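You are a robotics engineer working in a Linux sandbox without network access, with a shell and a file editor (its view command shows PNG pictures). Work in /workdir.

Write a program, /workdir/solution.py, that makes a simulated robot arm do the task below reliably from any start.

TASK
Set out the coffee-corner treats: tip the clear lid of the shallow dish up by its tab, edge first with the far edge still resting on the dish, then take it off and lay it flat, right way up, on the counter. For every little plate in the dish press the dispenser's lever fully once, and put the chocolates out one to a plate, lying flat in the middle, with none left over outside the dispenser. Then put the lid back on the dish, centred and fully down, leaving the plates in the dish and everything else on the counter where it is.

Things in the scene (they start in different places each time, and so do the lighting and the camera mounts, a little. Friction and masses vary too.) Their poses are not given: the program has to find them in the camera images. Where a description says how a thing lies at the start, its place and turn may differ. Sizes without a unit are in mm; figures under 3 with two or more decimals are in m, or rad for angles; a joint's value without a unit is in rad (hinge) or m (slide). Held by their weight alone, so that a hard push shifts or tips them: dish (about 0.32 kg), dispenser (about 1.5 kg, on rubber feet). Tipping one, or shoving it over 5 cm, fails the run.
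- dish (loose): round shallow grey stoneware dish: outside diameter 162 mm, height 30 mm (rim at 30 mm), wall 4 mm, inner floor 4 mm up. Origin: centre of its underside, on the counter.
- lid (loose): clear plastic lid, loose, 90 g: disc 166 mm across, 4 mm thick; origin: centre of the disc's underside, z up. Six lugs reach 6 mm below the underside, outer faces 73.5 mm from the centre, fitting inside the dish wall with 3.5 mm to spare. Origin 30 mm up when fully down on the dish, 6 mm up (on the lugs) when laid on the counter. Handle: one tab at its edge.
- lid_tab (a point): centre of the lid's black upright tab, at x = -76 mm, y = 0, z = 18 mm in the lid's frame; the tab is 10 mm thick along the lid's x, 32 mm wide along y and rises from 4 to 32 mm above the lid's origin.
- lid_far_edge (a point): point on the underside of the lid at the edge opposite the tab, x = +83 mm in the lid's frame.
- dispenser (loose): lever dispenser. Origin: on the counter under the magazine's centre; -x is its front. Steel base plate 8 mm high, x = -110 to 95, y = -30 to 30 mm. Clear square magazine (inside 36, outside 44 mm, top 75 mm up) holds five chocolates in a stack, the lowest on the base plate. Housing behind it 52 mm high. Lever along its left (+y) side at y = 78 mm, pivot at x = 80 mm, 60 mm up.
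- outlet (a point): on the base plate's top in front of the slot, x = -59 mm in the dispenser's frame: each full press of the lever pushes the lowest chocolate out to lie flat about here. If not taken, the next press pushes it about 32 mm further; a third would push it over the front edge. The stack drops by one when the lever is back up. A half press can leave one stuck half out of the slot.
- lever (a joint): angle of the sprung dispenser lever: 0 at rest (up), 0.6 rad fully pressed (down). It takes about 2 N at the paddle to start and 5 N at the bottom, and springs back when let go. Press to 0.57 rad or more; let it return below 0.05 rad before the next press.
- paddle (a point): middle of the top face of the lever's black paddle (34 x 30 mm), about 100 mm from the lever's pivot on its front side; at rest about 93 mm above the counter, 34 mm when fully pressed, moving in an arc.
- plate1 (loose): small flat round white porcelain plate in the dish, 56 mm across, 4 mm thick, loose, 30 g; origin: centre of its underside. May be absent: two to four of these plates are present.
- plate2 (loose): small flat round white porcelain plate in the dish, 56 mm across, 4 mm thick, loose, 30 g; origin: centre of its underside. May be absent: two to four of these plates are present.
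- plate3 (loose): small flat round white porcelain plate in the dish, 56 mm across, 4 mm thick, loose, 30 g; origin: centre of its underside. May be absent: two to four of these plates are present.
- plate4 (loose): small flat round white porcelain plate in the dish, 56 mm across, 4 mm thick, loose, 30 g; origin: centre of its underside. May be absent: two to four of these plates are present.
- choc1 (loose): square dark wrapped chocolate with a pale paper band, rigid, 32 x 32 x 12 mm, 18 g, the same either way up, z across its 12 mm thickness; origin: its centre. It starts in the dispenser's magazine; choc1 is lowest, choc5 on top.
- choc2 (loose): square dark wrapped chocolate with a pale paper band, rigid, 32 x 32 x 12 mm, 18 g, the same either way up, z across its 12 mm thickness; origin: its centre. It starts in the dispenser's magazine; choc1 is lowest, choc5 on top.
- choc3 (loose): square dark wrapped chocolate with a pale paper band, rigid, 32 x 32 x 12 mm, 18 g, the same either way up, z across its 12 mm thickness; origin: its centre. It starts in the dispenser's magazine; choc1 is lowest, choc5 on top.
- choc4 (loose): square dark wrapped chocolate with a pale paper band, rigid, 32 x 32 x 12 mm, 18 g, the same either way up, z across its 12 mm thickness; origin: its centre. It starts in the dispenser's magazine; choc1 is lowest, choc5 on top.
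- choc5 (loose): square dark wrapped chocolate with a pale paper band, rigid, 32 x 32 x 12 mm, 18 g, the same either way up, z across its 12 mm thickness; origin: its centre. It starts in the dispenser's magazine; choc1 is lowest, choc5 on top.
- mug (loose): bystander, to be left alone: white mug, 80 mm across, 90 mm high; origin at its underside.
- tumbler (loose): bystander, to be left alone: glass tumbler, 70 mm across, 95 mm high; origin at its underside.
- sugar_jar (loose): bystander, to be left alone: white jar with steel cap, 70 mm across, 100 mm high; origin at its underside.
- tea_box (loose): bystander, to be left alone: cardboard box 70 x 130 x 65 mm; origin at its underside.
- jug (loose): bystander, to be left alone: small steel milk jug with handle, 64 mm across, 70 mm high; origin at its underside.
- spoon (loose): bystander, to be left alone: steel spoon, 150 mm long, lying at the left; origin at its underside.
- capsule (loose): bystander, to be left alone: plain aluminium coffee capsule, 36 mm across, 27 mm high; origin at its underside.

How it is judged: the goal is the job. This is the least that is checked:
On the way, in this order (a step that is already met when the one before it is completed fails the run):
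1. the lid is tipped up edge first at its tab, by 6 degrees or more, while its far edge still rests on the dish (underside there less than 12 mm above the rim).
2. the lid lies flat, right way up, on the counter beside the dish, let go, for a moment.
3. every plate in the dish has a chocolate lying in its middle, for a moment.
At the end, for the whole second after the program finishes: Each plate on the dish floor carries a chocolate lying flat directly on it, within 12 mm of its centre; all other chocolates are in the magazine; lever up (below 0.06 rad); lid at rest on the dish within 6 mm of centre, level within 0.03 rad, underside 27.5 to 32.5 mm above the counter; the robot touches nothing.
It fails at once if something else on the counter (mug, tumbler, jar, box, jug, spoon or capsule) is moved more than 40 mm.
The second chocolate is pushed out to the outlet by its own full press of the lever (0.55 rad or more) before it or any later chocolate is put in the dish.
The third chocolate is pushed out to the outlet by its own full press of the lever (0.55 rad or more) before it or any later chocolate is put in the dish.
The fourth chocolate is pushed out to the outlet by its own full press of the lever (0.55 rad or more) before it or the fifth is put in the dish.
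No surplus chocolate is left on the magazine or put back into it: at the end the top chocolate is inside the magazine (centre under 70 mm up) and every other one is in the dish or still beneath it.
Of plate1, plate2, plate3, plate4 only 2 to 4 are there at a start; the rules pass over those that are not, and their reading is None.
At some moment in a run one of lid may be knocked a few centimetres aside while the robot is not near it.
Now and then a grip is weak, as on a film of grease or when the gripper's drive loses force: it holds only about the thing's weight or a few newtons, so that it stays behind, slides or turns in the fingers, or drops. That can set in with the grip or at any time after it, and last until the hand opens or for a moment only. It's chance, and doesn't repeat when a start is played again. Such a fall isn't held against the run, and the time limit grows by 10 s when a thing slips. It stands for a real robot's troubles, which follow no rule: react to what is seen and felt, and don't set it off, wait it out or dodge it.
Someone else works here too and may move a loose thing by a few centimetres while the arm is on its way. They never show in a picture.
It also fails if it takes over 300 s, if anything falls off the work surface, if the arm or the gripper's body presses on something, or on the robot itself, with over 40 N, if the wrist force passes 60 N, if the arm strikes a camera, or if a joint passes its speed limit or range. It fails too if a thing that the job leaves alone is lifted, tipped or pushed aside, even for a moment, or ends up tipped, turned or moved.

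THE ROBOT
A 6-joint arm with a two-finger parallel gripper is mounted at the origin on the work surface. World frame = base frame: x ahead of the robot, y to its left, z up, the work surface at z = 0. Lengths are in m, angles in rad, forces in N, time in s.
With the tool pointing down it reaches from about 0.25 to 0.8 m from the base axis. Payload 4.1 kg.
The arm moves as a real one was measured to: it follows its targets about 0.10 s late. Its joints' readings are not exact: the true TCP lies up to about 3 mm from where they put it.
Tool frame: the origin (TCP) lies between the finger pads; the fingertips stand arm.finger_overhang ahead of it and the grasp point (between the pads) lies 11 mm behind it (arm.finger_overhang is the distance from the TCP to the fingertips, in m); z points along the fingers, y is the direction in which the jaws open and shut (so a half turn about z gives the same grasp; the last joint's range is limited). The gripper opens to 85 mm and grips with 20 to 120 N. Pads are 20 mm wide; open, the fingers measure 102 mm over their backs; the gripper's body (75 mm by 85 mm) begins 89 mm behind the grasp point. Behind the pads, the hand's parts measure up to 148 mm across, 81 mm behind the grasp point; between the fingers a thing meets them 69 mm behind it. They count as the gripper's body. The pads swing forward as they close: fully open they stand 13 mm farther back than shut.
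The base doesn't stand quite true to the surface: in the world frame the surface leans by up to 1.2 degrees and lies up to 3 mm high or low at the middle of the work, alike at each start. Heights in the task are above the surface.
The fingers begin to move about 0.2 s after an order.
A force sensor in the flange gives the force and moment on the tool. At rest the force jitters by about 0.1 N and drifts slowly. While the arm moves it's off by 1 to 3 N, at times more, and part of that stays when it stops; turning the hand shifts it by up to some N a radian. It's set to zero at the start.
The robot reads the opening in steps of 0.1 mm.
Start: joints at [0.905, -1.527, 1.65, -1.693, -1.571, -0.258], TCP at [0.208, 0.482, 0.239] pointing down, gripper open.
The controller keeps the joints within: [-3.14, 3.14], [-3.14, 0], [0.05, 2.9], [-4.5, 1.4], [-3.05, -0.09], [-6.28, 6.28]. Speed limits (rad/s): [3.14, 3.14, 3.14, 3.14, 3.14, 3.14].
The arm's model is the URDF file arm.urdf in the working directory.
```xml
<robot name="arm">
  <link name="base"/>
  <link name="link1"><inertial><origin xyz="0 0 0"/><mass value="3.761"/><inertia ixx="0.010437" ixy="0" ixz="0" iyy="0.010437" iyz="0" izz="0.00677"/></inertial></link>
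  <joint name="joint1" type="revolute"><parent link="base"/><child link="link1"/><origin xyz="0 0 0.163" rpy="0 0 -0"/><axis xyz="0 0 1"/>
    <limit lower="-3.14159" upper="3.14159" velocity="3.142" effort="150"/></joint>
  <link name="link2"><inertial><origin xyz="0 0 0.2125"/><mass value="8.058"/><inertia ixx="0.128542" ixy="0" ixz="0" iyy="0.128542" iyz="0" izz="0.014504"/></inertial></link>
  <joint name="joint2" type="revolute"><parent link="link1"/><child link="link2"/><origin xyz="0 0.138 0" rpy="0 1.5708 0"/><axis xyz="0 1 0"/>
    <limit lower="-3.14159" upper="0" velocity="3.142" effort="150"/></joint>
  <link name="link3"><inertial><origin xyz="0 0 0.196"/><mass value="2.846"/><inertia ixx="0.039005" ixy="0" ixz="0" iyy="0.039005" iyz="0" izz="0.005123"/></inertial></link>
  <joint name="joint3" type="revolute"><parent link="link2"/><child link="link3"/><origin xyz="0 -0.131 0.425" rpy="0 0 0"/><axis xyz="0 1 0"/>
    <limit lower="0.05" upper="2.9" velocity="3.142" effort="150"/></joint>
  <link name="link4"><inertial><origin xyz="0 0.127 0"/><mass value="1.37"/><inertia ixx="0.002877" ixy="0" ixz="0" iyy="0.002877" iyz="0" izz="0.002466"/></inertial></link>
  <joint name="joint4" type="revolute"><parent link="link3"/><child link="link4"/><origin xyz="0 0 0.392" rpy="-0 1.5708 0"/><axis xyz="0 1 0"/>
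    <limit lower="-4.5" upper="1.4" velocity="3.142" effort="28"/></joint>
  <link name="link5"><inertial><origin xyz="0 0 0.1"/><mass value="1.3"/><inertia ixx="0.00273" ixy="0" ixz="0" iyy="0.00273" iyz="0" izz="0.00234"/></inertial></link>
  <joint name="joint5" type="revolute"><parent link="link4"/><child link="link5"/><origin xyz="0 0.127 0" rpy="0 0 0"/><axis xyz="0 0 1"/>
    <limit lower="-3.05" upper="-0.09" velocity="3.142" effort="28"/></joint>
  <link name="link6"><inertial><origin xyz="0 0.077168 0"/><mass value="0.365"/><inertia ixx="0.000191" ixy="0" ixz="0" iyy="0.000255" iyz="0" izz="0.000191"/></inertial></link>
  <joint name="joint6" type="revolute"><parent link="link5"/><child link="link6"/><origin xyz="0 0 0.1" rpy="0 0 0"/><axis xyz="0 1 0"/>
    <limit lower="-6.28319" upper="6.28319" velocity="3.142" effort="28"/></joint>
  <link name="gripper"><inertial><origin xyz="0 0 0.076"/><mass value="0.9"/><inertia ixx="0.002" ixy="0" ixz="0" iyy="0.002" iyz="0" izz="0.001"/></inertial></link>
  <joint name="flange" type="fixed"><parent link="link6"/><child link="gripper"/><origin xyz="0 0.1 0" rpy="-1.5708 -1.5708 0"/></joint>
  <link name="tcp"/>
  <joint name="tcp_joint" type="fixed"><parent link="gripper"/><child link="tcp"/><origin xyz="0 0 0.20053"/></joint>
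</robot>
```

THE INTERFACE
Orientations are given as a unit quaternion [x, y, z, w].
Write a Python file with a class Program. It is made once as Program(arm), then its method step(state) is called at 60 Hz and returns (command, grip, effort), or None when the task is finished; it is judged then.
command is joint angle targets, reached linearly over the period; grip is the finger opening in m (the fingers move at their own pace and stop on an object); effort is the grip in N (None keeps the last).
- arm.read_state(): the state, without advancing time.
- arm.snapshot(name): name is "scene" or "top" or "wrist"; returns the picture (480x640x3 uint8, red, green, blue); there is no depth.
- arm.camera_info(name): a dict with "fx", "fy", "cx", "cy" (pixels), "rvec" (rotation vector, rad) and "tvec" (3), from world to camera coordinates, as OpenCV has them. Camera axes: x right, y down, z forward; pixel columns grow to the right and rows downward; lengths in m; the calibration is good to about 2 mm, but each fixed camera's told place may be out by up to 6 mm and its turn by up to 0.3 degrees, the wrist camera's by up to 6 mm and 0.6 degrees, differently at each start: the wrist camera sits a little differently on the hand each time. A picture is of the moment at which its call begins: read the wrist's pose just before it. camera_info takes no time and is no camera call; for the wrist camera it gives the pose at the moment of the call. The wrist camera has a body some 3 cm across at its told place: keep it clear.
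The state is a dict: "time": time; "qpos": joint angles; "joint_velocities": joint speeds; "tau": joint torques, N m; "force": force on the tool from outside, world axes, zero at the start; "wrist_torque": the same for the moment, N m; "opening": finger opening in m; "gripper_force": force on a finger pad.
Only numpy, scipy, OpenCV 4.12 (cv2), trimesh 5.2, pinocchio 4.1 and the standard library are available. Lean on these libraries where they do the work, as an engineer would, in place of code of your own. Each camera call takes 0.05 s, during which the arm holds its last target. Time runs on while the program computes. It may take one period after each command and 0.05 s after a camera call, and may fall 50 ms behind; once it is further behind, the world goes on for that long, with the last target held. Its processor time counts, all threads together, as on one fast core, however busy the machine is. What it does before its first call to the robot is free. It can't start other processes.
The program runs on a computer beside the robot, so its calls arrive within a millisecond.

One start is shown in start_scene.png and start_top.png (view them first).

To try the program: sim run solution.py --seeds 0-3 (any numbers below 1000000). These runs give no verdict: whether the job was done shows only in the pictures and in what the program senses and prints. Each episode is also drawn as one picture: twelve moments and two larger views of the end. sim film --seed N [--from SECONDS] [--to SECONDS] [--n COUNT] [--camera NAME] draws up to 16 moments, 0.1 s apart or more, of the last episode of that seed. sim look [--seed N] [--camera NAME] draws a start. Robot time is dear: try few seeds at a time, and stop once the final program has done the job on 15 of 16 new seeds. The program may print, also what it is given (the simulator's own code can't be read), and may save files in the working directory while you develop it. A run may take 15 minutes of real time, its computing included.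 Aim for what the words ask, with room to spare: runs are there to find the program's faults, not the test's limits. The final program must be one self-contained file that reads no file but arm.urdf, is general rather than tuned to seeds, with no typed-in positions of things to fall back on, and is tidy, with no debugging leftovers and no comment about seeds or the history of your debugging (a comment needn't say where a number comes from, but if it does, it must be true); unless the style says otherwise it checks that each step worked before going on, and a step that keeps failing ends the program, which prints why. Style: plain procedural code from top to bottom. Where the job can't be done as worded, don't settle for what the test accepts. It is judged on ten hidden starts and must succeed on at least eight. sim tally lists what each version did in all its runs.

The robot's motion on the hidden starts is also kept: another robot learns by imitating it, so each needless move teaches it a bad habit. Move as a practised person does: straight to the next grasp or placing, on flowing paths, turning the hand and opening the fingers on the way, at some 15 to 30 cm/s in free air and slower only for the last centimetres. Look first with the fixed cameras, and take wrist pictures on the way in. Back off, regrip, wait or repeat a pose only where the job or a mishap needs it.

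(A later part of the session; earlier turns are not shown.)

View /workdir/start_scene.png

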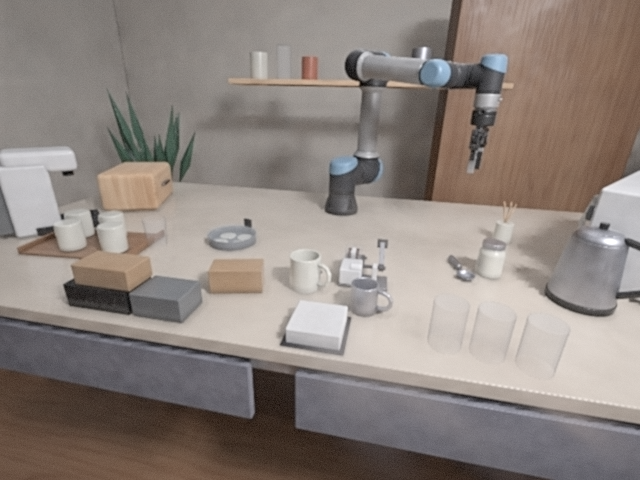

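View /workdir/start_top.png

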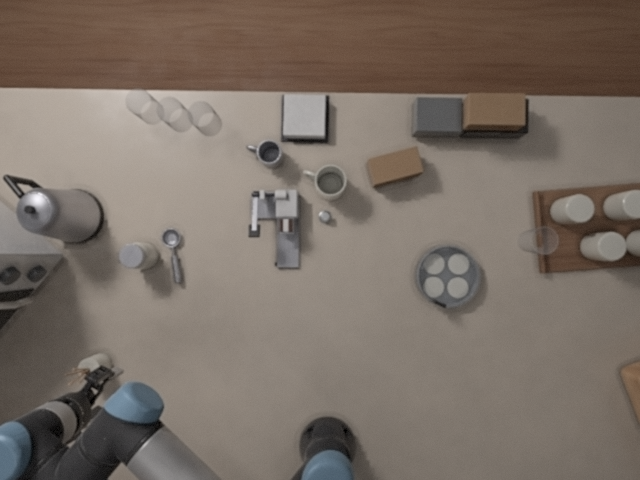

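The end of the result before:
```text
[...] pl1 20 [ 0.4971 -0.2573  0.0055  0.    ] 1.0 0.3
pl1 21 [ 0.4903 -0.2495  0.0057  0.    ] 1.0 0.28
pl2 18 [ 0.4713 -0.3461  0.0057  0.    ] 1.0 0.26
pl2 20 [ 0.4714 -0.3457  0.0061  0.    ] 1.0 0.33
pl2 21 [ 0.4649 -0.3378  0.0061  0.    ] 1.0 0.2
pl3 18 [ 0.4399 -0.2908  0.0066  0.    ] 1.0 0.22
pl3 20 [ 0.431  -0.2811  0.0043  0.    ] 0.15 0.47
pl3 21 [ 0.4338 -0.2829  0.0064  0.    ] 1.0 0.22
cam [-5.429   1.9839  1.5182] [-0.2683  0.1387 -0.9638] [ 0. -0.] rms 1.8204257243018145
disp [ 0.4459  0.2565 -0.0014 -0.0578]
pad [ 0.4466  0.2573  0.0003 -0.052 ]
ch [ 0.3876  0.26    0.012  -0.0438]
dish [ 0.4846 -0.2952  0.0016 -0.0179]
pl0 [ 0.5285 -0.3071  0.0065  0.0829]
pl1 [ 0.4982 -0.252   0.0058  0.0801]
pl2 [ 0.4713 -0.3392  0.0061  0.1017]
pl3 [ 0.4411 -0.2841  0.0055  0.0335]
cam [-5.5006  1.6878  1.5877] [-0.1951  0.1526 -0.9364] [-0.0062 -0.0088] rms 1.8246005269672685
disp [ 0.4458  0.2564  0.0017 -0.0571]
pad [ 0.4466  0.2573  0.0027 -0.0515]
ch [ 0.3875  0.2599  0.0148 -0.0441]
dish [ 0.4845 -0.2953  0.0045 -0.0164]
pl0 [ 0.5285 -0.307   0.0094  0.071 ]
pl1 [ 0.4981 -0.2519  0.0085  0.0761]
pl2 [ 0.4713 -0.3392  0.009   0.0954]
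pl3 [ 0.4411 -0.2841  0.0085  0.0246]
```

```bash
cd /workdir/dev; sed -i 's/^c0=.*/c0=np.array([-.0055,.002,.0015,0,0,0])/; s/.479,-.297/.484,-.295/; s/soft_l1/cauchy/; s/(3,9,13,14,15,16,2)/(3,9,13,15,16,2)/' t3.py; cat >> t3.py <<'E'
k=0
for n,i,v,e,pts,nor in obs:
    rr=r.fun[k:k+len(e)];k+=len(e);print(n,i,np.sqrt((rr**2).mean()).round(2),end='; ')
E
python3 t3.py
```

```text
[np.float64(-0.002444691168991788), np.float64(0.0013002528834712831), np.float64(-0.002199101619743896), np.float64(0.005409544345612236)]
disp 3 [ 0.4446  0.2573 -0.002  -0.0313] 0.52 0.38
disp 9 [ 0.4463  0.2561  0.0013 -0.0487] 0.44 0.39
disp 13 [ 0.4443  0.2569 -0.0007 -0.0383] 0.59 0.34
disp 15 [ 0.4464  0.2545 -0.0021 -0.0398] 0.48 0.25
disp 16 [ 0.4483  0.2568  0.0003 -0.0461] 0.62 0.47
disp 2 [ 0.4462  0.2568 -0.0015 -0.0406] 0.58 0.33
pad 3 [ 0.445   0.259  -0.0061 -0.0347] 0.88 0.34
pad 9 [ 0.4445  0.257  -0.0034 -0.0381] 0.89 0.32
pad 13 [ 0.4446  0.2607 -0.0053 -0.0357] 0.88 0.18
pad 15 [ 0.4468  0.2559 -0.0033 -0.0398] 0.78 0.23
pad 16 [ 0.4488  0.259  -0.0035 -0.0375] 0.78 0.2
pad 2 [ 0.4469  0.2575 -0.0011 -0.0418] 0.7 0.16
ch 13 [ 0.3854  0.2595  0.0101 -0.0182] 0.62 0.44
ch 14 [ 0.3846  0.2596  0.0097 -0.0253] 0.62 0.28
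ch 15 [ 0.3885  0.2576  0.0134 -0.0329] 0.43 0.44
ch 16 [ 0.3899  0.2591  0.01   -0.0325] 0.8 0.49
dish 18 [ 0.4851 -0.2954  0.0025  0.    ] 0.75 0.38
dish 20 [ 0.4852 -0.2951  0.0022  0.    ] 0.6 0.39
dish 21 [ 0.4831 -0.2958  0.0022  0.    ] 0.84 0.41
pl0 18 [ 0.5302 -0.3074  0.0044  0.    ] 1.0 0.24
pl0 20 [ 0.5307 -0.3071  0.0044  0.    ] 1.0 0.35
pl0 21 [ 0.5271 -0.3065  0.0057  0.    ] 0.91 0.27
pl1 18 [ 0.4987 -0.2525  0.004   0.    ] 1.0 0.22
pl1 20 [ 0.4991 -0.252   0.0038  0.    ] 1.0 0.29
pl1 21 [ 0.4956 -0.2516  0.0042  0.    ] 1.0 0.26
pl2 18 [ 0.4733 -0.3408  0.0042  0.    ] 1.0 0.26
pl2 20 [ 0.4734 -0.3404  0.0046  0.    ] 1.0 0.33
pl2 21 [ 0.4702 -0.3397  0.0046  0.    ] 1.0 0.19
pl3 18 [ 0.4419 -0.2855  0.0051  0.    ] 1.0 0.21
pl3 20 [ 0.4421 -0.2851  0.0049  0.    ] 1.0 0.3
pl3 21 [ 0.4391 -0.2849  0.0049  0.    ] 1.0 0.21
cam [-5.4305  1.8813  0.7126] [-0.3215  0.1395 -1.0051] [-0. -0.] rms 0.7312561779020036
disp [ 0.4458  0.2564 -0.0027 -0.059 ]
pad [ 0.4466  0.2573 -0.0007 -0.0538]
ch [ 0.3877  0.26    0.0107 -0.0481]
dish [ 0.4845 -0.2953  0.0008 -0.0197]
pl0 [ 0.5285 -0.3071  0.0058  0.0867]
pl1 [ 0.4982 -0.252   0.0051  0.0809]
pl2 [ 0.4713 -0.3392  0.0053  0.1005]
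pl3 [ 0.4413 -0.2841  0.0049  0.0544]
cam [-5.5791  1.6094  0.6714] [-0.2664  0.167  -0.9972] [-0.0125 -0.0064] rms 0.7291622627989917
disp [ 0.4457  0.2564 -0.0001 -0.0589]
pad [ 0.4467  0.2572  0.0015 -0.0535]
ch [ 0.3876  0.2599  0.0129 -0.0502]
dish [ 0.4846 -0.2953  0.0032 -0.0186]
pl0 [ 0.5285 -0.3071  0.0082  0.0764]
pl1 [ 0.4982 -0.2521  0.0073  0.0772]
pl2 [ 0.4713 -0.3392  0.0077  0.1019]
pl3 [ 0.4412 -0.2842  0.0071  0.0627]
disp 3 1.03; disp 9 1.58; disp 13 0.35; disp 15 0.39; disp 16 0.72; disp 2 0.93; pad 3 0.88; pad 9 1.62; pad 13 1.31; pad 15 0.57; pad 16 0.71; pad 2 0.72; ch 13 0.67; ch 14 1.13; ch 15 0.54; ch 16 0.66; dish 18 0.52; dish 20 0.45; dish 21 0.44; pl0 18 0.27; pl0 20 0.39; pl0 21 0.29; pl1 18 0.28; pl1 20 0.38; pl1 21 0.29; pl2 18 0.31; pl2 20 0.33; pl2 21 0.24; pl3 18 0.25; pl3 20 0.37; pl3 21 0.25;
```

```bash
cd /workdir/dev; cat > t4.py <<'E'
from t2 import *
from scipy.optimize import least_squares
def lines(g,tip,w=10,gr=0,L=50):
    # tip edge and far long edge of both pads; returns points and outward direction points
    P,Q=[],[]
    for s in (-1,1):
        u=np.linspace(-w+1.5,w-2,16);P.append(np.c_[u,u*0+s*g,u*0+tip]);Q.append(np.tile([s,0,0],(16,1)))
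        u=np.linspace(2,L,30);P.append(np.c_[u*0-w,s*(g+gr*u/L),tip-u]);Q.append(np.tile([0,0,s],(30,1)))
    return np.vstack(P)*1e-3,np.vstack(Q)*1e-3
def meas(v,T,P,Q,reach):
    px=project(v,apply(T,P));t=project(v,apply(T,P+Q))-px;n=t[:,::-1]*[1,-1];n/=np.linalg.norm(n,axis=1)[:,None]
    n*=np.sign(n[:,:1])*-np.sign(P[:,1:2])
    sh,st,_=edges(v,-v.light,px,n,reach);return px+n*sh[:,None],n,st
if __name__=='__main__':
  cam=np.load('../data/cam0.npy')[:6]
  for cam in (cam,cam*[1,1,1,1,1,0]):
   for i,sw in ((1,13),(3,13),(4,5),(5,2)):
    v=mkview(*pics[i][2:4]);st=pics[i][4];T=frame(cam)@v.T@fk(st['qpos']);v.T=np.eye(4)
    x=np.array([st['opening']*500,2.2-sw,0,0,0,0])
    def mk(x):
        P,Q=lines(x[0],x[1],gr=x[4]);P=P+[x[2]*1e-3,x[3]*1e-3,0];return apply(frame(np.r_[0,0,0,0,0,x[5]]),P),Q
    for reach in (10,5,2):
        e,n,s=meas(v,T,*mk(x),reach);k=slice(None) if i<5 else slice(0,46)
        r=least_squares(lambda x:np.r_[((project(v,apply(T,mk(x)[0]))-e)*n).sum(1)[k],x[2]*.5,x[3]*.1],x,loss='cauchy',f_scale=.5);x=r.x
    print(st['opening'],x,np.sqrt((r.fun**2).mean()))
E
python3 t4.py
```

```text
[np.float64(-0.002444691168991788), np.float64(0.0013002528834712831), np.float64(-0.002199101619743896), np.float64(0.005409544345612236)]
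0.08536 [43.4817 -6.7215  0.0043 -0.1052 -0.096   0.0133] 0.14031409840692607
0.08503000000000001 [43.113  -6.8876  0.0041  0.0484 -0.05    0.0153] 0.1393525735171648
0.05995 [32.4538 12.1906 -0.0139 -1.3407 -0.0232 -0.0869] 0.7539445622603067
0.04499 [22.8986  4.4627  0.      0.     -0.0104  0.0106] 0.08140664518968896
0.08536 [43.3379 -7.4894 -0.0119  0.4617 -0.0118 -0.0084] 0.23225382440308204
0.08503000000000001 [42.9719 -7.6484 -0.0119  0.613   0.0336 -0.0065] 0.22882029225910586
0.05995 [32.4734 12.1857 -0.0296 -0.9841  0.015  -0.1174] 0.8248424409497154
0.04499 [22.2433  3.5435 -0.     -0.     -0.2143 -0.0066] 0.08264306348870873
```

```bash
cd /workdir; cat > solution.py <<'E'
"""Coffee-corner treats: open the dish, put one chocolate on each plate, close the dish.

Poses are (x, y, z, roll, pitch, yaw) in the counter's frame. The hand's frame has its origin
at the shut fingertips, z up the fingers, y along the jaws and x towards the wrist camera.
Every action is a generator that yields once per control period; do_job() at the end runs them.
"""
from itertools import product
from pathlib import Path
from types import SimpleNamespace

import cv2
import numpy as np
import pinocchio as pin

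cv2.setNumThreads(1)

PERIOD = 1 / 60
LAG = 0.1                    # the arm follows its targets this late
FAST, VERTICAL, CAREFUL = 0.28, 0.2, 0.1
HEADROOM = 0.015             # kept above things on the way
TRIES = 4
COUNTER_IN_BASE = (0, 0, 0.0067, -0.0137, 0.0168, 0)     # measured by touching the counter

DISH_RADIUS, RIM, PLATE_TOP, LUG = 0.081, 0.030, 0.008, 0.006
LID_RADIUS, TAB_X, TAB_TOP = 0.083, -0.076, 0.032
TAB_GRIP_Z = 0.009           # fingertips above the lid's origin
TIP_ANGLE = np.radians(13)
CHOC_GRIP_Z = -0.003         # fingertips above a chocolate's centre
PRESS_SPOT = (-0.018, 0.078)
PADDLE_UP, PADDLE_DOWN = 0.098, 0.0365                   # fingertip heights over that spot
OUTLET = (-0.059, 0, 0.014)

robot = SimpleNamespace()    # the arm's state and the motion under way
scene = SimpleNamespace()    # where things were last seen


class Failure(Exception):
    """A step cannot be done; the program ends."""


class Slipped(Exception):
    """The thing in the hand has been lost."""


# ---------------------------------------------------------------- geometry

def make_pose(x=0.0, y=0.0, z=0.0, roll=0.0, pitch=0.0, yaw=0.0):
    return np.array([x, y, z, roll, pitch, yaw], float)


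def frame(pose):
    matrix = np.eye(4)
    matrix[:3, :3] = pin.rpy.rpyToMatrix(*pose[3:])
    matrix[:3, 3] = pose[:3]
    return matrix


def pose_of(matrix, near_yaw=0.0):
    pose = np.r_[matrix[:3, 3], pin.rpy.matrixToRpy(matrix[:3, :3].copy())]
    pose[5] = nearest_turn(pose[5], near_yaw, 2 * np.pi)
    return pose


def compose(pose, local):
    return pose_of(frame(pose) @ frame(local), pose[5] + local[5])


def relative(pose, other):
    return pose_of(np.linalg.inv(frame(pose)) @ frame(other), other[5] - pose[5])


def transform(matrix, points):
    return np.asarray(points) @ matrix[:3, :3].T + matrix[:3, 3]


def placed(pose, points):
    return transform(frame(pose), points)


def nearest_turn(angle, near, period):
    return angle + period * np.round((near - angle) / period)


def apart(a, b):
    """Horizontal distance."""
    return np.linalg.norm(np.asarray(a)[..., :2] - np.asarray(b)[..., :2], axis=-1)


def box_mm(xs, ys, zs):
    return np.array(list(product(xs, ys, zs))) / 1000


def drum_mm(radius, heights, sides=36):
    turns = np.linspace(0, 2 * np.pi, sides, endpoint=False)
    return np.array([(radius * np.cos(a), radius * np.sin(a), z) for z in heights for a in turns]) / 1000


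def lines_mm(*corners):
    """The edges of an open polygon."""
    corners = np.array(corners) / 1000
    return np.stack([corners[:-1], corners[1:]], axis=1)


DISH = drum_mm(81, (0, 30))
PLATE = drum_mm(28, (2, 4), 24)
TAB = box_mm((-81, -71), (-16, 16), (4, 32))
CHOC = box_mm((-16, 16), (-16, 16), (-6, 6))
CHOC_BAND = np.vstack([lines_mm((16, 6, 6), (-16, 6, 6)), lines_mm((-16, -6, 6), (16, -6, 6))])
MAGAZINE = box_mm((-22, 22), (-22, 22), (20, 75))
PADDLE = placed(make_pose(-0.0144, 0.078, 0.093, pitch=0.3), box_mm((-17, 17), (-15, 15), (-5, 0)))
BASE_PLATE_EDGES = np.vstack([lines_mm((-25, -30, 7), (-110, -30, 7), (-110, 30, 7), (20, 30, 7)),
                              lines_mm((25, 35, 7), (25, 95, 7))])
PAD_EDGES = np.vstack([lines_mm((8, 43.1, 16.5), (-10, 43.1, 16.5), (-10, 43.1, 66)),
                       lines_mm((-10, -43.1, 66), (-10, -43.1, 16.5), (8, -43.1, 16.5))])


def hand_parts(opening):
    """Boxes that enclose the fingers and their linkage."""
    half, tip = opening * 500, 13 * (opening / 0.085) ** 3
    parts = [box_mm((-22, 22), (-80, 80), (tip + 72, 115))]
    for side in (-1, 1):
        parts.append(box_mm((-11, 11), (side * (half - 0.5), side * (half + 8)), (tip, tip + 75)))
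        parts.append(box_mm((-14, 14), (side * (half + 4), side * (half + 20)), (tip + 52, tip + 75)))
    return parts


# ---------------------------------------------------------------- motion

def set_up_arm(arm):
    here = Path(globals().get("__file__", "")).with_name("arm.urdf")
    robot.arm = arm
    robot.model = pin.buildModelFromUrdf(str(here) if here.exists() else "arm.urdf")
    robot.data = robot.model.createData()
    robot.tcp = robot.model.getFrameId("tcp")
    robot.counter = frame(make_pose(*COUNTER_IN_BASE))
    robot.tcp_in_hand = frame(make_pose(z=arm.finger_overhang, roll=np.pi))
    robot.state = arm.read_state()
    robot.joints = np.array(robot.state["qpos"])
    robot.goal = pose_of(hand_frame(robot.state))
    robot.strokes, robot.clock = [], 0.0
    robot.grip, robot.effort = 0.085, 20.0
    robot.held = None
    robot.camera_fix = np.eye(4)


def hand_frame(state):
    pin.framesForwardKinematics(robot.model, robot.data, np.asarray(state["qpos"]))
    tcp = robot.data.oMf[robot.tcp].homogeneous
    return np.linalg.inv(robot.counter) @ tcp @ np.linalg.inv(robot.tcp_in_hand)


def hand_now():
    return pose_of(hand_frame(robot.state), robot.goal[5])


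def solve_joints(hand):
    wanted = pin.SE3(robot.counter @ frame(hand) @ robot.tcp_in_hand)
    joints = robot.joints.copy()
    for _ in range(3):
        pin.framesForwardKinematics(robot.model, robot.data, joints)
        error = pin.log6(robot.data.oMf[robot.tcp].actInv(wanted)).vector
        joints += np.linalg.solve(pin.computeFrameJacobian(robot.model, robot.data, joints, robot.tcp), error)
    return joints


def stroke_times(change, speed):
    """Time spent speeding up, and time from the start until slowing down begins."""
    length = max(np.linalg.norm(change[:3]), 0.2 * np.linalg.norm(change[3:]))
    ramp = float(np.clip(np.sqrt(min(length, speed ** 2 / 0.6) / 0.8), 0.15, 0.45))
    return ramp, max(length / speed, ramp)


def progress(time, ramp, span):
    """Share of a stroke done: a speed trapezoid with rounded corners."""
    def run_up(t):
        u = np.clip(t / ramp, 0, 1)
        return ramp * (u ** 3 - u ** 4 / 2) + np.maximum(t - ramp, 0)
    return (run_up(time) - run_up(time - span)) / span


def time_to(share, change, speed):
    """When a stroke has done the given share of its way."""
    ramp, span = stroke_times(change, speed)
    times = np.linspace(0, ramp + span, 60)
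    return np.interp(share, progress(times, ramp, span), times)


def stroke(change, speed=FAST, delay=0.0):
    """Add a smooth movement to those under way; overlapping strokes make rounded paths."""
    robot.strokes.append((robot.clock + delay, *stroke_times(change, speed), change))
    robot.goal = robot.goal + change


def target_at(clock):
    return robot.goal - sum(change * (1 - progress(clock - start, ramp, span))
                            for start, ramp, span, change in robot.strokes)


def time_left():
    return max([start + ramp + span - robot.clock for start, ramp, span, _ in robot.strokes], default=0.0)


def next_command():
    robot.clock += PERIOD
    robot.strokes = [s for s in robot.strokes if sum(s[:3]) > robot.clock]
    robot.joints = solve_joints(target_at(robot.clock))
    return robot.joints, robot.grip, robot.effort


def stop_at(pose):
    robot.strokes, robot.goal = [], pose.copy()


def brake():
    """Bring the motion under way to a smooth stop."""
    here = target_at(robot.clock)
    velocity = (target_at(robot.clock + PERIOD) - here) / PERIOD
    ramp = 0.25
    stop_at(here + velocity * ramp / 2)
    robot.strokes.append((robot.clock - ramp, ramp, ramp, velocity * ramp))


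def tick():
    """Let one period pass, minding the thing in the hand."""
    yield
    if robot.held and robot.state["opening"] < robot.held.width - 0.004:
        raise Slipped


def wait(seconds):
    for _ in range(round(seconds / PERIOD)):
        yield from tick()


def arrive(early=0.0):
    while time_left() > early:
        yield from tick()


def travel(target):
    """Start towards the target on a rounded path that is just high enough."""
    start = robot.goal.copy()
    across = (target - start) * [1, 1, 0, 1, 1, 1]
    shares = np.linspace(0, 1, 30)
    needed = np.array([safe_height(start + share * across) for share in shares])
    top = max(needed.max(), start[2], target[2])
    up, down = make_pose(z=top - start[2]), make_pose(z=max(target[2], needed[-1]) - top)
    set_off = 0.0
    if up[2] > 1e-4:
        reached = time_to(np.maximum(shares - 1 / 29, 0.002 / (0.002 + apart(start, target))), across, FAST)
        risen = time_to((needed - HEADROOM / 2 - start[2]) / up[2], up, VERTICAL)
        set_off = max(0.0, (risen - reached).max())
        stroke(up, VERTICAL)
    stroke(across, FAST, set_off)
    if down[2] < -1e-4:
        passed = set_off + time_to(np.minimum(shares + 1 / 29, 0.98), across, FAST)
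        sunk = time_to((needed - top) / down[2], down, CAREFUL * 1.5)
        latest = set_off + time_to(1, across, FAST) - time_to(0.9, down, CAREFUL * 1.5)
        stroke(down, CAREFUL * 1.5, max(0.0, latest, (passed - sunk)[needed > top + down[2] + 1e-4].max(initial=0)))


def lower_to(height, speed=CAREFUL * 1.5, early=0.0):
    """Go straight down; stop, back off and return False if something is in the way."""
    stroke(make_pose(z=height - robot.goal[2]), speed)
    free = robot.state["force"][2]
    while time_left() > early:
        yield from tick()
        if robot.state["force"][2] - free > 12:
            stop_at(hand_now() + make_pose(z=0.002))
            return False
    return True


def touch_down(height, margin, speed, creep):
    """Go down until a firm stop is felt within margin of the height; return its height or None."""
    slow = make_pose(z=-2 * margin)
    if not (yield from lower_to(height + margin, speed, early=0.15)):
        return robot.goal[2] - 0.002
    stroke(slow, creep)
    forces = []
    until = robot.clock + time_left() + LAG
    while robot.clock < until:
        yield from tick()
        forces.append(robot.state["force"][2])
        if len(forces) > 8 and forces[-1] - np.median(forces[-16:-4]) > 3:
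            felt = hand_now()[2]
            stop_at(np.r_[robot.goal[:2], felt, robot.goal[3:]])
            return felt
    return None


def grasp(width, solid, pose, effort):
    """Close the fingers; tell whether they hold something of that width."""
    robot.grip, robot.effort = 0.0, effort
    yield from wait(0.25)
    for _ in range(60):
        before = robot.state["opening"]
        yield from tick()
        if robot.state["gripper_force"] > effort / 2 and before - robot.state["opening"] < 0.0003:
            break
        if robot.state["opening"] < width - 0.005:
            break
    if abs(robot.state["opening"] - width) > 0.004:
        return False
    robot.held = SimpleNamespace(width=width, solid=solid, in_hand=relative(robot.goal, pose))
    return True


def release(opening):
    robot.held, robot.grip = None, opening
    enough = min(robot.state["opening"] + 0.003, opening - 0.001)
    for _ in range(45):
        if robot.state["opening"] >= enough:
            break
        yield from tick()


# ---------------------------------------------------------------- pictures

LOG = np.log(np.arange(256, dtype=np.float32) + 8)


def take_picture(camera):
    """A picture as brightness and two colour ratios (which shadows hardly change), with its camera."""
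    state, info = robot.arm.read_state(), robot.arm.camera_info(camera)
    red, green, blue = (cv2.GaussianBlur(cv2.LUT(c, LOG), (5, 5), 0.9)
                        for c in cv2.split(robot.arm.snapshot(camera)))
    matrix = np.eye(4)
    matrix[:3, :3], matrix[:3, 3] = cv2.Rodrigues(np.asarray(info["rvec"]))[0], info["tvec"]
    view = SimpleNamespace(light=green, cool=blue - red, red=red - green, seen=np.ones_like(green),
                           matrix=matrix @ robot.counter, hand=hand_frame(state),
                           focal=np.array([info["fx"], info["fy"]]), centre=np.array([info["cx"], info["cy"]]))
    if camera == "wrist":
        view.matrix = robot.camera_fix @ view.matrix
        parts = hand_parts(state["opening"])
        if robot.held:
            parts.append(placed(robot.held.in_hand, robot.held.solid))
        view = hiding(view, [transform(view.hand, part) for part in parts])
    return view


def project(view, points):
    local = transform(view.matrix, points)
    return local[..., :2] / np.maximum(local[..., 2:], 0.01) * view.focal + view.centre


def sample(image, pixels):
    return cv2.remap(image, pixels.astype(np.float32), None, cv2.INTER_LINEAR)


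def hiding(view, solids):
    """The same view with whatever is behind these solids marked as not seen."""
    seen = view.seen.copy()
    for solid in solids:
        cv2.fillConvexPoly(seen, cv2.convexHull(project(view, solid).round().astype(np.int32)), 0.0)
    return SimpleNamespace(**{**vars(view), "seen": seen})


def grid(centre, half, cell, height):
    steps = np.arange(-round(half / cell), round(half / cell) + 1) * cell
    x, y = np.meshgrid(centre[0] + steps, centre[1] + steps, indexing="ij")
    return np.dstack([x, y, np.full_like(x, height)])


def match(view, image, shape, size, centre, radius, height, cell, yaws=(0.0,), count=1):
    """Search a level plane for a shape that is brighter in the image than its surround.

    shape(x, y) gives the masks of its inside and its surround. Returns the best (contrast, pose)s.
    """
    points = grid(centre, radius + size, cell, height)
    pixels = project(view, points)
    seen = (sample(view.seen, pixels) > 0.99).astype(np.float32)
    values = sample(image, pixels) * seen
    local = grid((0, 0), size, cell, 0)
    scores = []
    for yaw in yaws:
        x, y, _ = np.moveaxis(placed(make_pose(yaw=-yaw), local), 2, 0)
        means, shown = [], 1
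        for mask in shape(x, y):
            kernel = (mask / mask.sum()).astype(np.float32)
            share = cv2.filter2D(seen, -1, kernel)
            means.append(cv2.filter2D(values, -1, kernel) / np.maximum(share, 0.05))
            shown = np.minimum(shown, share)
        scores.append((means[0] - means[1]) * np.clip(shown / 0.5, 0, 1))
    best, turn = np.max(scores, axis=0), np.argmax(scores, axis=0)
    best[apart(points, centre) > radius] = -1
    found = []
    for _ in range(count):
        at = np.unravel_index(best.argmax(), best.shape)
        found.append((best[at], make_pose(*points[at], yaw=yaws[turn[at]])))
        best[apart(points, points[at]) < size] = -1
    return found


def silhouette(view, solid, pose):
    """The edges that outline a convex solid in this view."""
    hull = cv2.convexHull(project(view, placed(pose, solid)).astype(np.float32), returnPoints=False)[:, 0]
    return np.stack([solid[hull], solid[np.roll(hull, -1)]], axis=1)


def find_steps(view, image, pixels, normals, reach):
    """Offset and size of the steepest fall of the image along each normal, and whether it is in view."""
    rays = pixels[:, None] + normals[:, None] * np.arange(-reach - 2, reach + 3)[:, None]
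    profile = sample(image, rays)
    seen = sample(view.seen, rays) > 0.99
    fall = (profile[:, :-2] - profile[:, 2:]) * (seen[:, :-2] & seen[:, 2:])
    rows, peak = np.arange(len(fall)), fall[:, 1:-1].argmax(axis=1) + 1
    before, size, after = fall[rows, peak - 1], fall[rows, peak], fall[rows, peak + 1]
    fraction = np.clip((before - after) / (2 * np.minimum(before - 2 * size + after, -1e-6)), -0.5, 0.5)
    return peak - reach - 1 + fraction, size, seen[:, reach:reach + 5].all(axis=1)


def fit_edges(view, outlines, guess, spread, reaches=(8, 4, 2)):
    """Move a pose until its edges lie on steps in the picture.

    outlines holds (image, least step, edges); the image is brighter inside the edges. spread says how
    unsure each number of the guess is. Returns the pose and the share of its visible edges that agree.
    """
    pose, spread, parts = guess.copy(), np.asarray(spread, float), []
    for image, least, edges in outlines:
        ends = project(view, placed(pose, edges))
        counts = np.maximum(apart(ends[:, 0], ends[:, 1]) // 3, 1).astype(int)
        along = np.repeat(edges[:, 1] - edges[:, 0], counts, axis=0)
        shares = np.concatenate([(np.arange(n) + 0.5) / n for n in counts])
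        parts.append((image, least, np.repeat(edges[:, 0], counts, axis=0) + along * shares[:, None], along))
    moved = np.zeros(6)
    for reach in reaches:
        slopes, offsets, usable, visible = [], [], [], 0
        for image, least, points, along in parts:
            pixels = project(view, placed(pose, points))
            normals = (project(view, placed(pose, points + 0.1 * along)) - pixels)[:, ::-1] * [1, -1]
            normals /= np.linalg.norm(normals, axis=1, keepdims=True) + 1e-9
            offset, size, seen = find_steps(view, image, pixels, normals, reach)
            nudged = [project(view, placed(pose + nudge, points)) for nudge in np.diag(spread) / 100]
            slopes.append(((np.array(nudged) - pixels) * normals).sum(axis=2).T * 100)
            offsets.append(offset)
            usable.append(seen & (size > least))
            visible += seen.sum()
        slopes, offsets, usable = np.vstack(slopes), np.concatenate(offsets), np.concatenate(usable)
        step = np.zeros(6)
        for scale in np.geomspace(reach, max(1, reach / 4), 4):
            weights = usable / (1 + ((offsets - slopes @ step) / scale) ** 2) ** 2 / 2
            step = np.linalg.solve(slopes.T @ (slopes * weights[:, None]) + np.eye(6),
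                                   slopes.T @ (weights * offsets) - moved)
        moved += step
        pose = guess + moved * spread
    agreeing = usable & (abs(offsets - slopes @ step) < 1.3)
    return pose, agreeing.sum() / max(visible, 0.4 * len(offsets))


# ---------------------------------------------------------------- finding things

def dish_shape(x, y):
    r = np.hypot(x, y)
    return (r > 0.05) & (r < 0.079), (r > 0.085) & (r < 0.1)


def plate_shape(x, y):
    r = np.hypot(x, y)
    return (r > 0.022) & (r < 0.0275), (r > 0.0285) & (r < 0.033)


def tab_shape(x, y):
    return (abs(x) < 0.0051) & (abs(y) < 0.016), ((abs(x) > 0.007) | (abs(y) > 0.02)) & (abs(x) < 0.014) & (abs(y) < 0.025)


def choc_shape(x, y):
    inside = (abs(x) < 0.016) & (abs(y) < 0.016)
    strips = inside & (abs(y) > 0.006)
    return strips, (inside & ~strips) | (~inside & (abs(x) < 0.0205) & (abs(y) < 0.0205))


def dispenser_shape(x, y):
    def within(margin):
        return (x < 0.095 + margin) & (y > -0.03 - margin) & (
            (x > -0.11 - margin) & (y < 0.03 + margin) | (x > 0.025 - margin) & (y < 0.1 + margin))
    return within(0), within(0.02) & ~within(0)


def calibrate_wrist_camera():
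    """Find how the wrist camera really sits from the open finger pads in its picture."""
    view = take_picture("wrist")
    edges = transform(view.matrix @ view.hand, PAD_EDGES)
    view.matrix, view.seen = np.eye(4), np.ones_like(view.seen)
    outlines = [(-view.light, 0.05, edges)]
    starts = [make_pose(x, y) for x, y in product((-0.004, 0, 0.004), repeat=2)]
    rough = [fit_edges(view, outlines, start, [0.003] * 3 + [0] * 3, (10, 5, 3)) for start in starts]
    fix, agreement = fit_edges(view, outlines, max(rough, key=lambda fit: fit[1])[0], [0.003] * 3 + [0.005] * 3, (3, 2, 2))
    if agreement < 0.5:
        raise Failure("the finger pads are not where they should be in the wrist picture")
    robot.camera_fix = frame(fix)


def bluer_than_counter(view):
    return np.clip(view.cool - scene.counter_cool, 0, 0.09)


def see_dish(view, radius=0.07):
    contrast, pose = match(view, bluer_than_counter(view), dish_shape, 0.1, scene.dish, radius, 0.02, 0.004)[0]
    pose[2] = 0
    outlines = [(view.cool, 0.012, silhouette(view, DISH, pose))]
    pose, agreement = fit_edges(view, outlines, pose, [0.005, 0.005, 0.002, 0, 0, 0])
    if contrast < 0.03 or agreement < 0.4:
        return False
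    for plate in scene.plates:
        plate.pose[:2] += pose[:2] - scene.dish[:2]
    scene.dish = make_pose(*pose[:2])
    return True


def see_plates(view):
    """Update the plates that are in view and add any not known yet."""
    for contrast, pose in match(view, view.light, plate_shape, 0.035, scene.dish, 0.052, PLATE_TOP, 0.002, count=4):
        pose[2] = 0.004
        outlines = [(view.light, 0.06, silhouette(view, PLATE, pose))]
        pose, agreement = fit_edges(view, outlines, pose, [0.003, 0.003, 0.001, 0, 0, 0], (4, 2))
        if contrast < 0.1 or agreement < 0.7:
            continue
        known = [plate for plate in scene.plates if apart(plate.pose, pose) < 0.035]
        if known:
            min(known, key=lambda plate: apart(plate.pose, pose)).pose = pose
        else:
            scene.plates.append(SimpleNamespace(pose=pose, choc=None))


def see_dish_and_plates(view):
    if not see_dish(view):
        return False
    see_plates(view)
    return True


def see_dispenser(view, radius=0.06, turn=0.3, cell=0.005):
    yaws = scene.dispenser[5] + np.arange(-turn, turn + 0.01, 0.1)
    contrast, pose = match(view, bluer_than_counter(view), dispenser_shape, 0.16, scene.dispenser, radius, 0.012,
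                           cell, yaws)[0]
    pose[2] = 0
    outlines = [(view.cool, 0.012, BASE_PLATE_EDGES), (-view.light, 0.1, silhouette(view, PADDLE, pose))]
    pose, agreement = fit_edges(view, outlines, pose, [0.006, 0.006, 0.002, 0, 0, 0.06], (12, 8, 4, 2))
    if contrast < 0.025 or agreement < 0.4:
        return False
    scene.dispenser = make_pose(*pose[:2], yaw=pose[5])
    return True


def resting_lid(pose):
    """How a lid with this place and turn lies: on the dish, leaning on it, or on the counter."""
    distance = apart(pose, scene.dish)
    if distance > DISH_RADIUS + LID_RADIUS:
        return make_pose(*pose[:2], LUG, yaw=pose[5])
    if distance < DISH_RADIUS:
        return make_pose(*pose[:2], RIM + (LUG / 2 if distance > 0.008 else 0), yaw=pose[5])
    slope = (RIM - LUG / 2) / (distance - DISH_RADIUS + LID_RADIUS)
    uphill = relative(make_pose(*pose[:2], yaw=pose[5]), scene.dish)[:2] / distance * slope
    return make_pose(*pose[:2], LUG / 2 + slope * LID_RADIUS, uphill[1], -uphill[0], pose[5])


def see_lid(view, radius=0.06, turn=0.8):
    """Find the clear lid by its black tab."""
    middle = placed(scene.lid, [TAB_X, 0, 0.024])
    yaws = scene.lid[5] + np.arange(-turn, turn + 0.01, 0.2)
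    for contrast, tab in match(view, -view.light, tab_shape, 0.03, middle, radius, middle[2], 0.002, yaws, count=2):
        lid = resting_lid(compose(tab, make_pose(x=-TAB_X)))
        eye = np.linalg.inv(view.matrix)[:3, 3]
        pose = compose(lid, make_pose(x=TAB_X))
        pose[:2] = (eye + (tab[:3] - eye) * (eye[2] - pose[2] - 0.024) / (eye[2] - tab[2]))[:2]
        solid = TAB - [TAB_X, 0, 0]
        outlines = [(-view.light, 0.12, silhouette(view, solid, pose))]
        pose, agreement = fit_edges(view, outlines, pose, [0.004, 0.004, 0.001, 0.01, 0.01, 0.15], (8, 4, 2, 2))
        if contrast > 0.3 and agreement > 0.6:
            scene.lid = resting_lid(compose(make_pose(*pose[:3], *lid[3:5], pose[5]), make_pose(x=-TAB_X)))
            return True
    return False


def floor_under(point):
    """Height of what a chocolate at this point would lie on."""
    x, y = relative(scene.dispenser, make_pose(*point[:2]))[:2]
    if -0.11 < x < 0.095 and (abs(y) < 0.03 or (x > 0.025 and 0 < y < 0.1)):
        return 0.008
    if apart(point, scene.dish) < DISH_RADIUS:
        return PLATE_TOP
    return LUG + 0.004 if apart(point, scene.lid) < LID_RADIUS else 0.0


def find_chocs(view, centre, radius, count=1):
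    """The chocolates lying outside the magazine."""
    view = hiding(view, [placed(scene.dispenser, MAGAZINE)])
    found = []
    for contrast, pose in match(view, view.red, choc_shape, 0.029, centre, radius, 0.017, 0.002 if radius < 0.1 else 0.003,
                                np.arange(12) * np.pi / 12, count):
        if contrast < 0.04:
            break
        pose[2] = floor_under(pose) + 0.006
        outlines = [(view.red, 0.02, np.vstack([silhouette(view, CHOC, pose), CHOC_BAND]))]
        pose, agreement = fit_edges(view, outlines, pose, [0.004, 0.004, 0.001, 0, 0, 0.15], (6, 4, 2))
        if agreement > 0.5:
            found.append(make_pose(*pose[:2], floor_under(pose) + 0.006, yaw=pose[5]))
    return found


def survey():
    """Find the dish, its lid and plates, the dispenser and everything else from above."""
    view = take_picture("top")
    middle = make_pose(x=0.5)
    scene.dish, scene.dispenser, scene.plates = middle, middle, []
    points = grid(middle, 0.7, 0.008, 0.01)
    pixels = project(view, points)
    in_reach = (apart(points, [0, 0]) < 0.8) & (points[..., 0] > 0.1)
    cool, red = sample(view.cool, pixels), sample(view.red, pixels)
    scene.counter_cool = np.median(cool[in_reach])
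    if not see_dish(view, 0.48):
        raise Failure("the dish is not to be seen")
    see_plates(view)
    if not see_dispenser(hiding(view, [placed(scene.dish, DISH)]), 0.48, 0.8, 0.008):
        raise Failure("the dispenser is not to be seen")

    lids = [scene.dish + make_pose(z=RIM, yaw=yaw) for yaw in np.radians(np.arange(-180, 180, 3))]
    spots = box_mm((-87, -76, -65), (-10, 0, 10), (22,))
    light = sample(view.light, np.array([project(view, placed(lid, spots)) for lid in lids])).reshape(-1, 3, 3).mean(axis=2)
    scene.lid = lids[np.argmin(2 * light[:, 1] - np.minimum(light[:, 0], light[:, 2]))]

    odd = (abs(cool - scene.counter_cool) > 0.035) | (abs(red - np.median(red[in_reach])) > 0.04)
    x, y, _ = np.moveaxis(transform(np.linalg.inv(frame(scene.dispenser)), points), 2, 0)
    known = np.any(dispenser_shape(x, y), axis=0) | (apart(points, scene.dish) < 0.097)
    known |= (abs(x - 0.02) < 0.07) & (abs(y - 0.07) < 0.055)
    odd = cv2.morphologyEx((odd & ~known).astype(np.uint8), cv2.MORPH_OPEN, np.ones((2, 2)))
    rims = (odd > cv2.erode(odd, np.ones((3, 3)))) & (points[..., 0] > 0.1) & (apart(points, [0, 0]) < 0.9)
    rims &= apart(points, transform(view.hand, [0, 0, 0])) > 0.0
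    scene.bystanders = np.c_[points[rims][:, :2], np.full(rims.sum(), 0.1)]
    scene.free = points[(odd == 0) & in_reach]


# ---------------------------------------------------------------- keeping clear

DISPENSER_TOPS = np.vstack([box_mm(range(-22, 23, 11), range(-22, 23, 11), (75,)),
                            box_mm(range(-30, 96, 10), (63, 78, 93), (99,)),
                            box_mm(range(25, 96, 14), range(-30, 61, 15), (72,))])


def obstacles():
    """Points on the tops of the things that the hand has to clear."""
    points = [scene.bystanders, placed(scene.dispenser, DISPENSER_TOPS), placed(scene.dish, drum_mm(78, (30,), 60))]
    if not (robot.held and robot.held.solid is TAB):
        points.append(placed(scene.lid, TAB))
    return np.vstack(points)
E
echo
```

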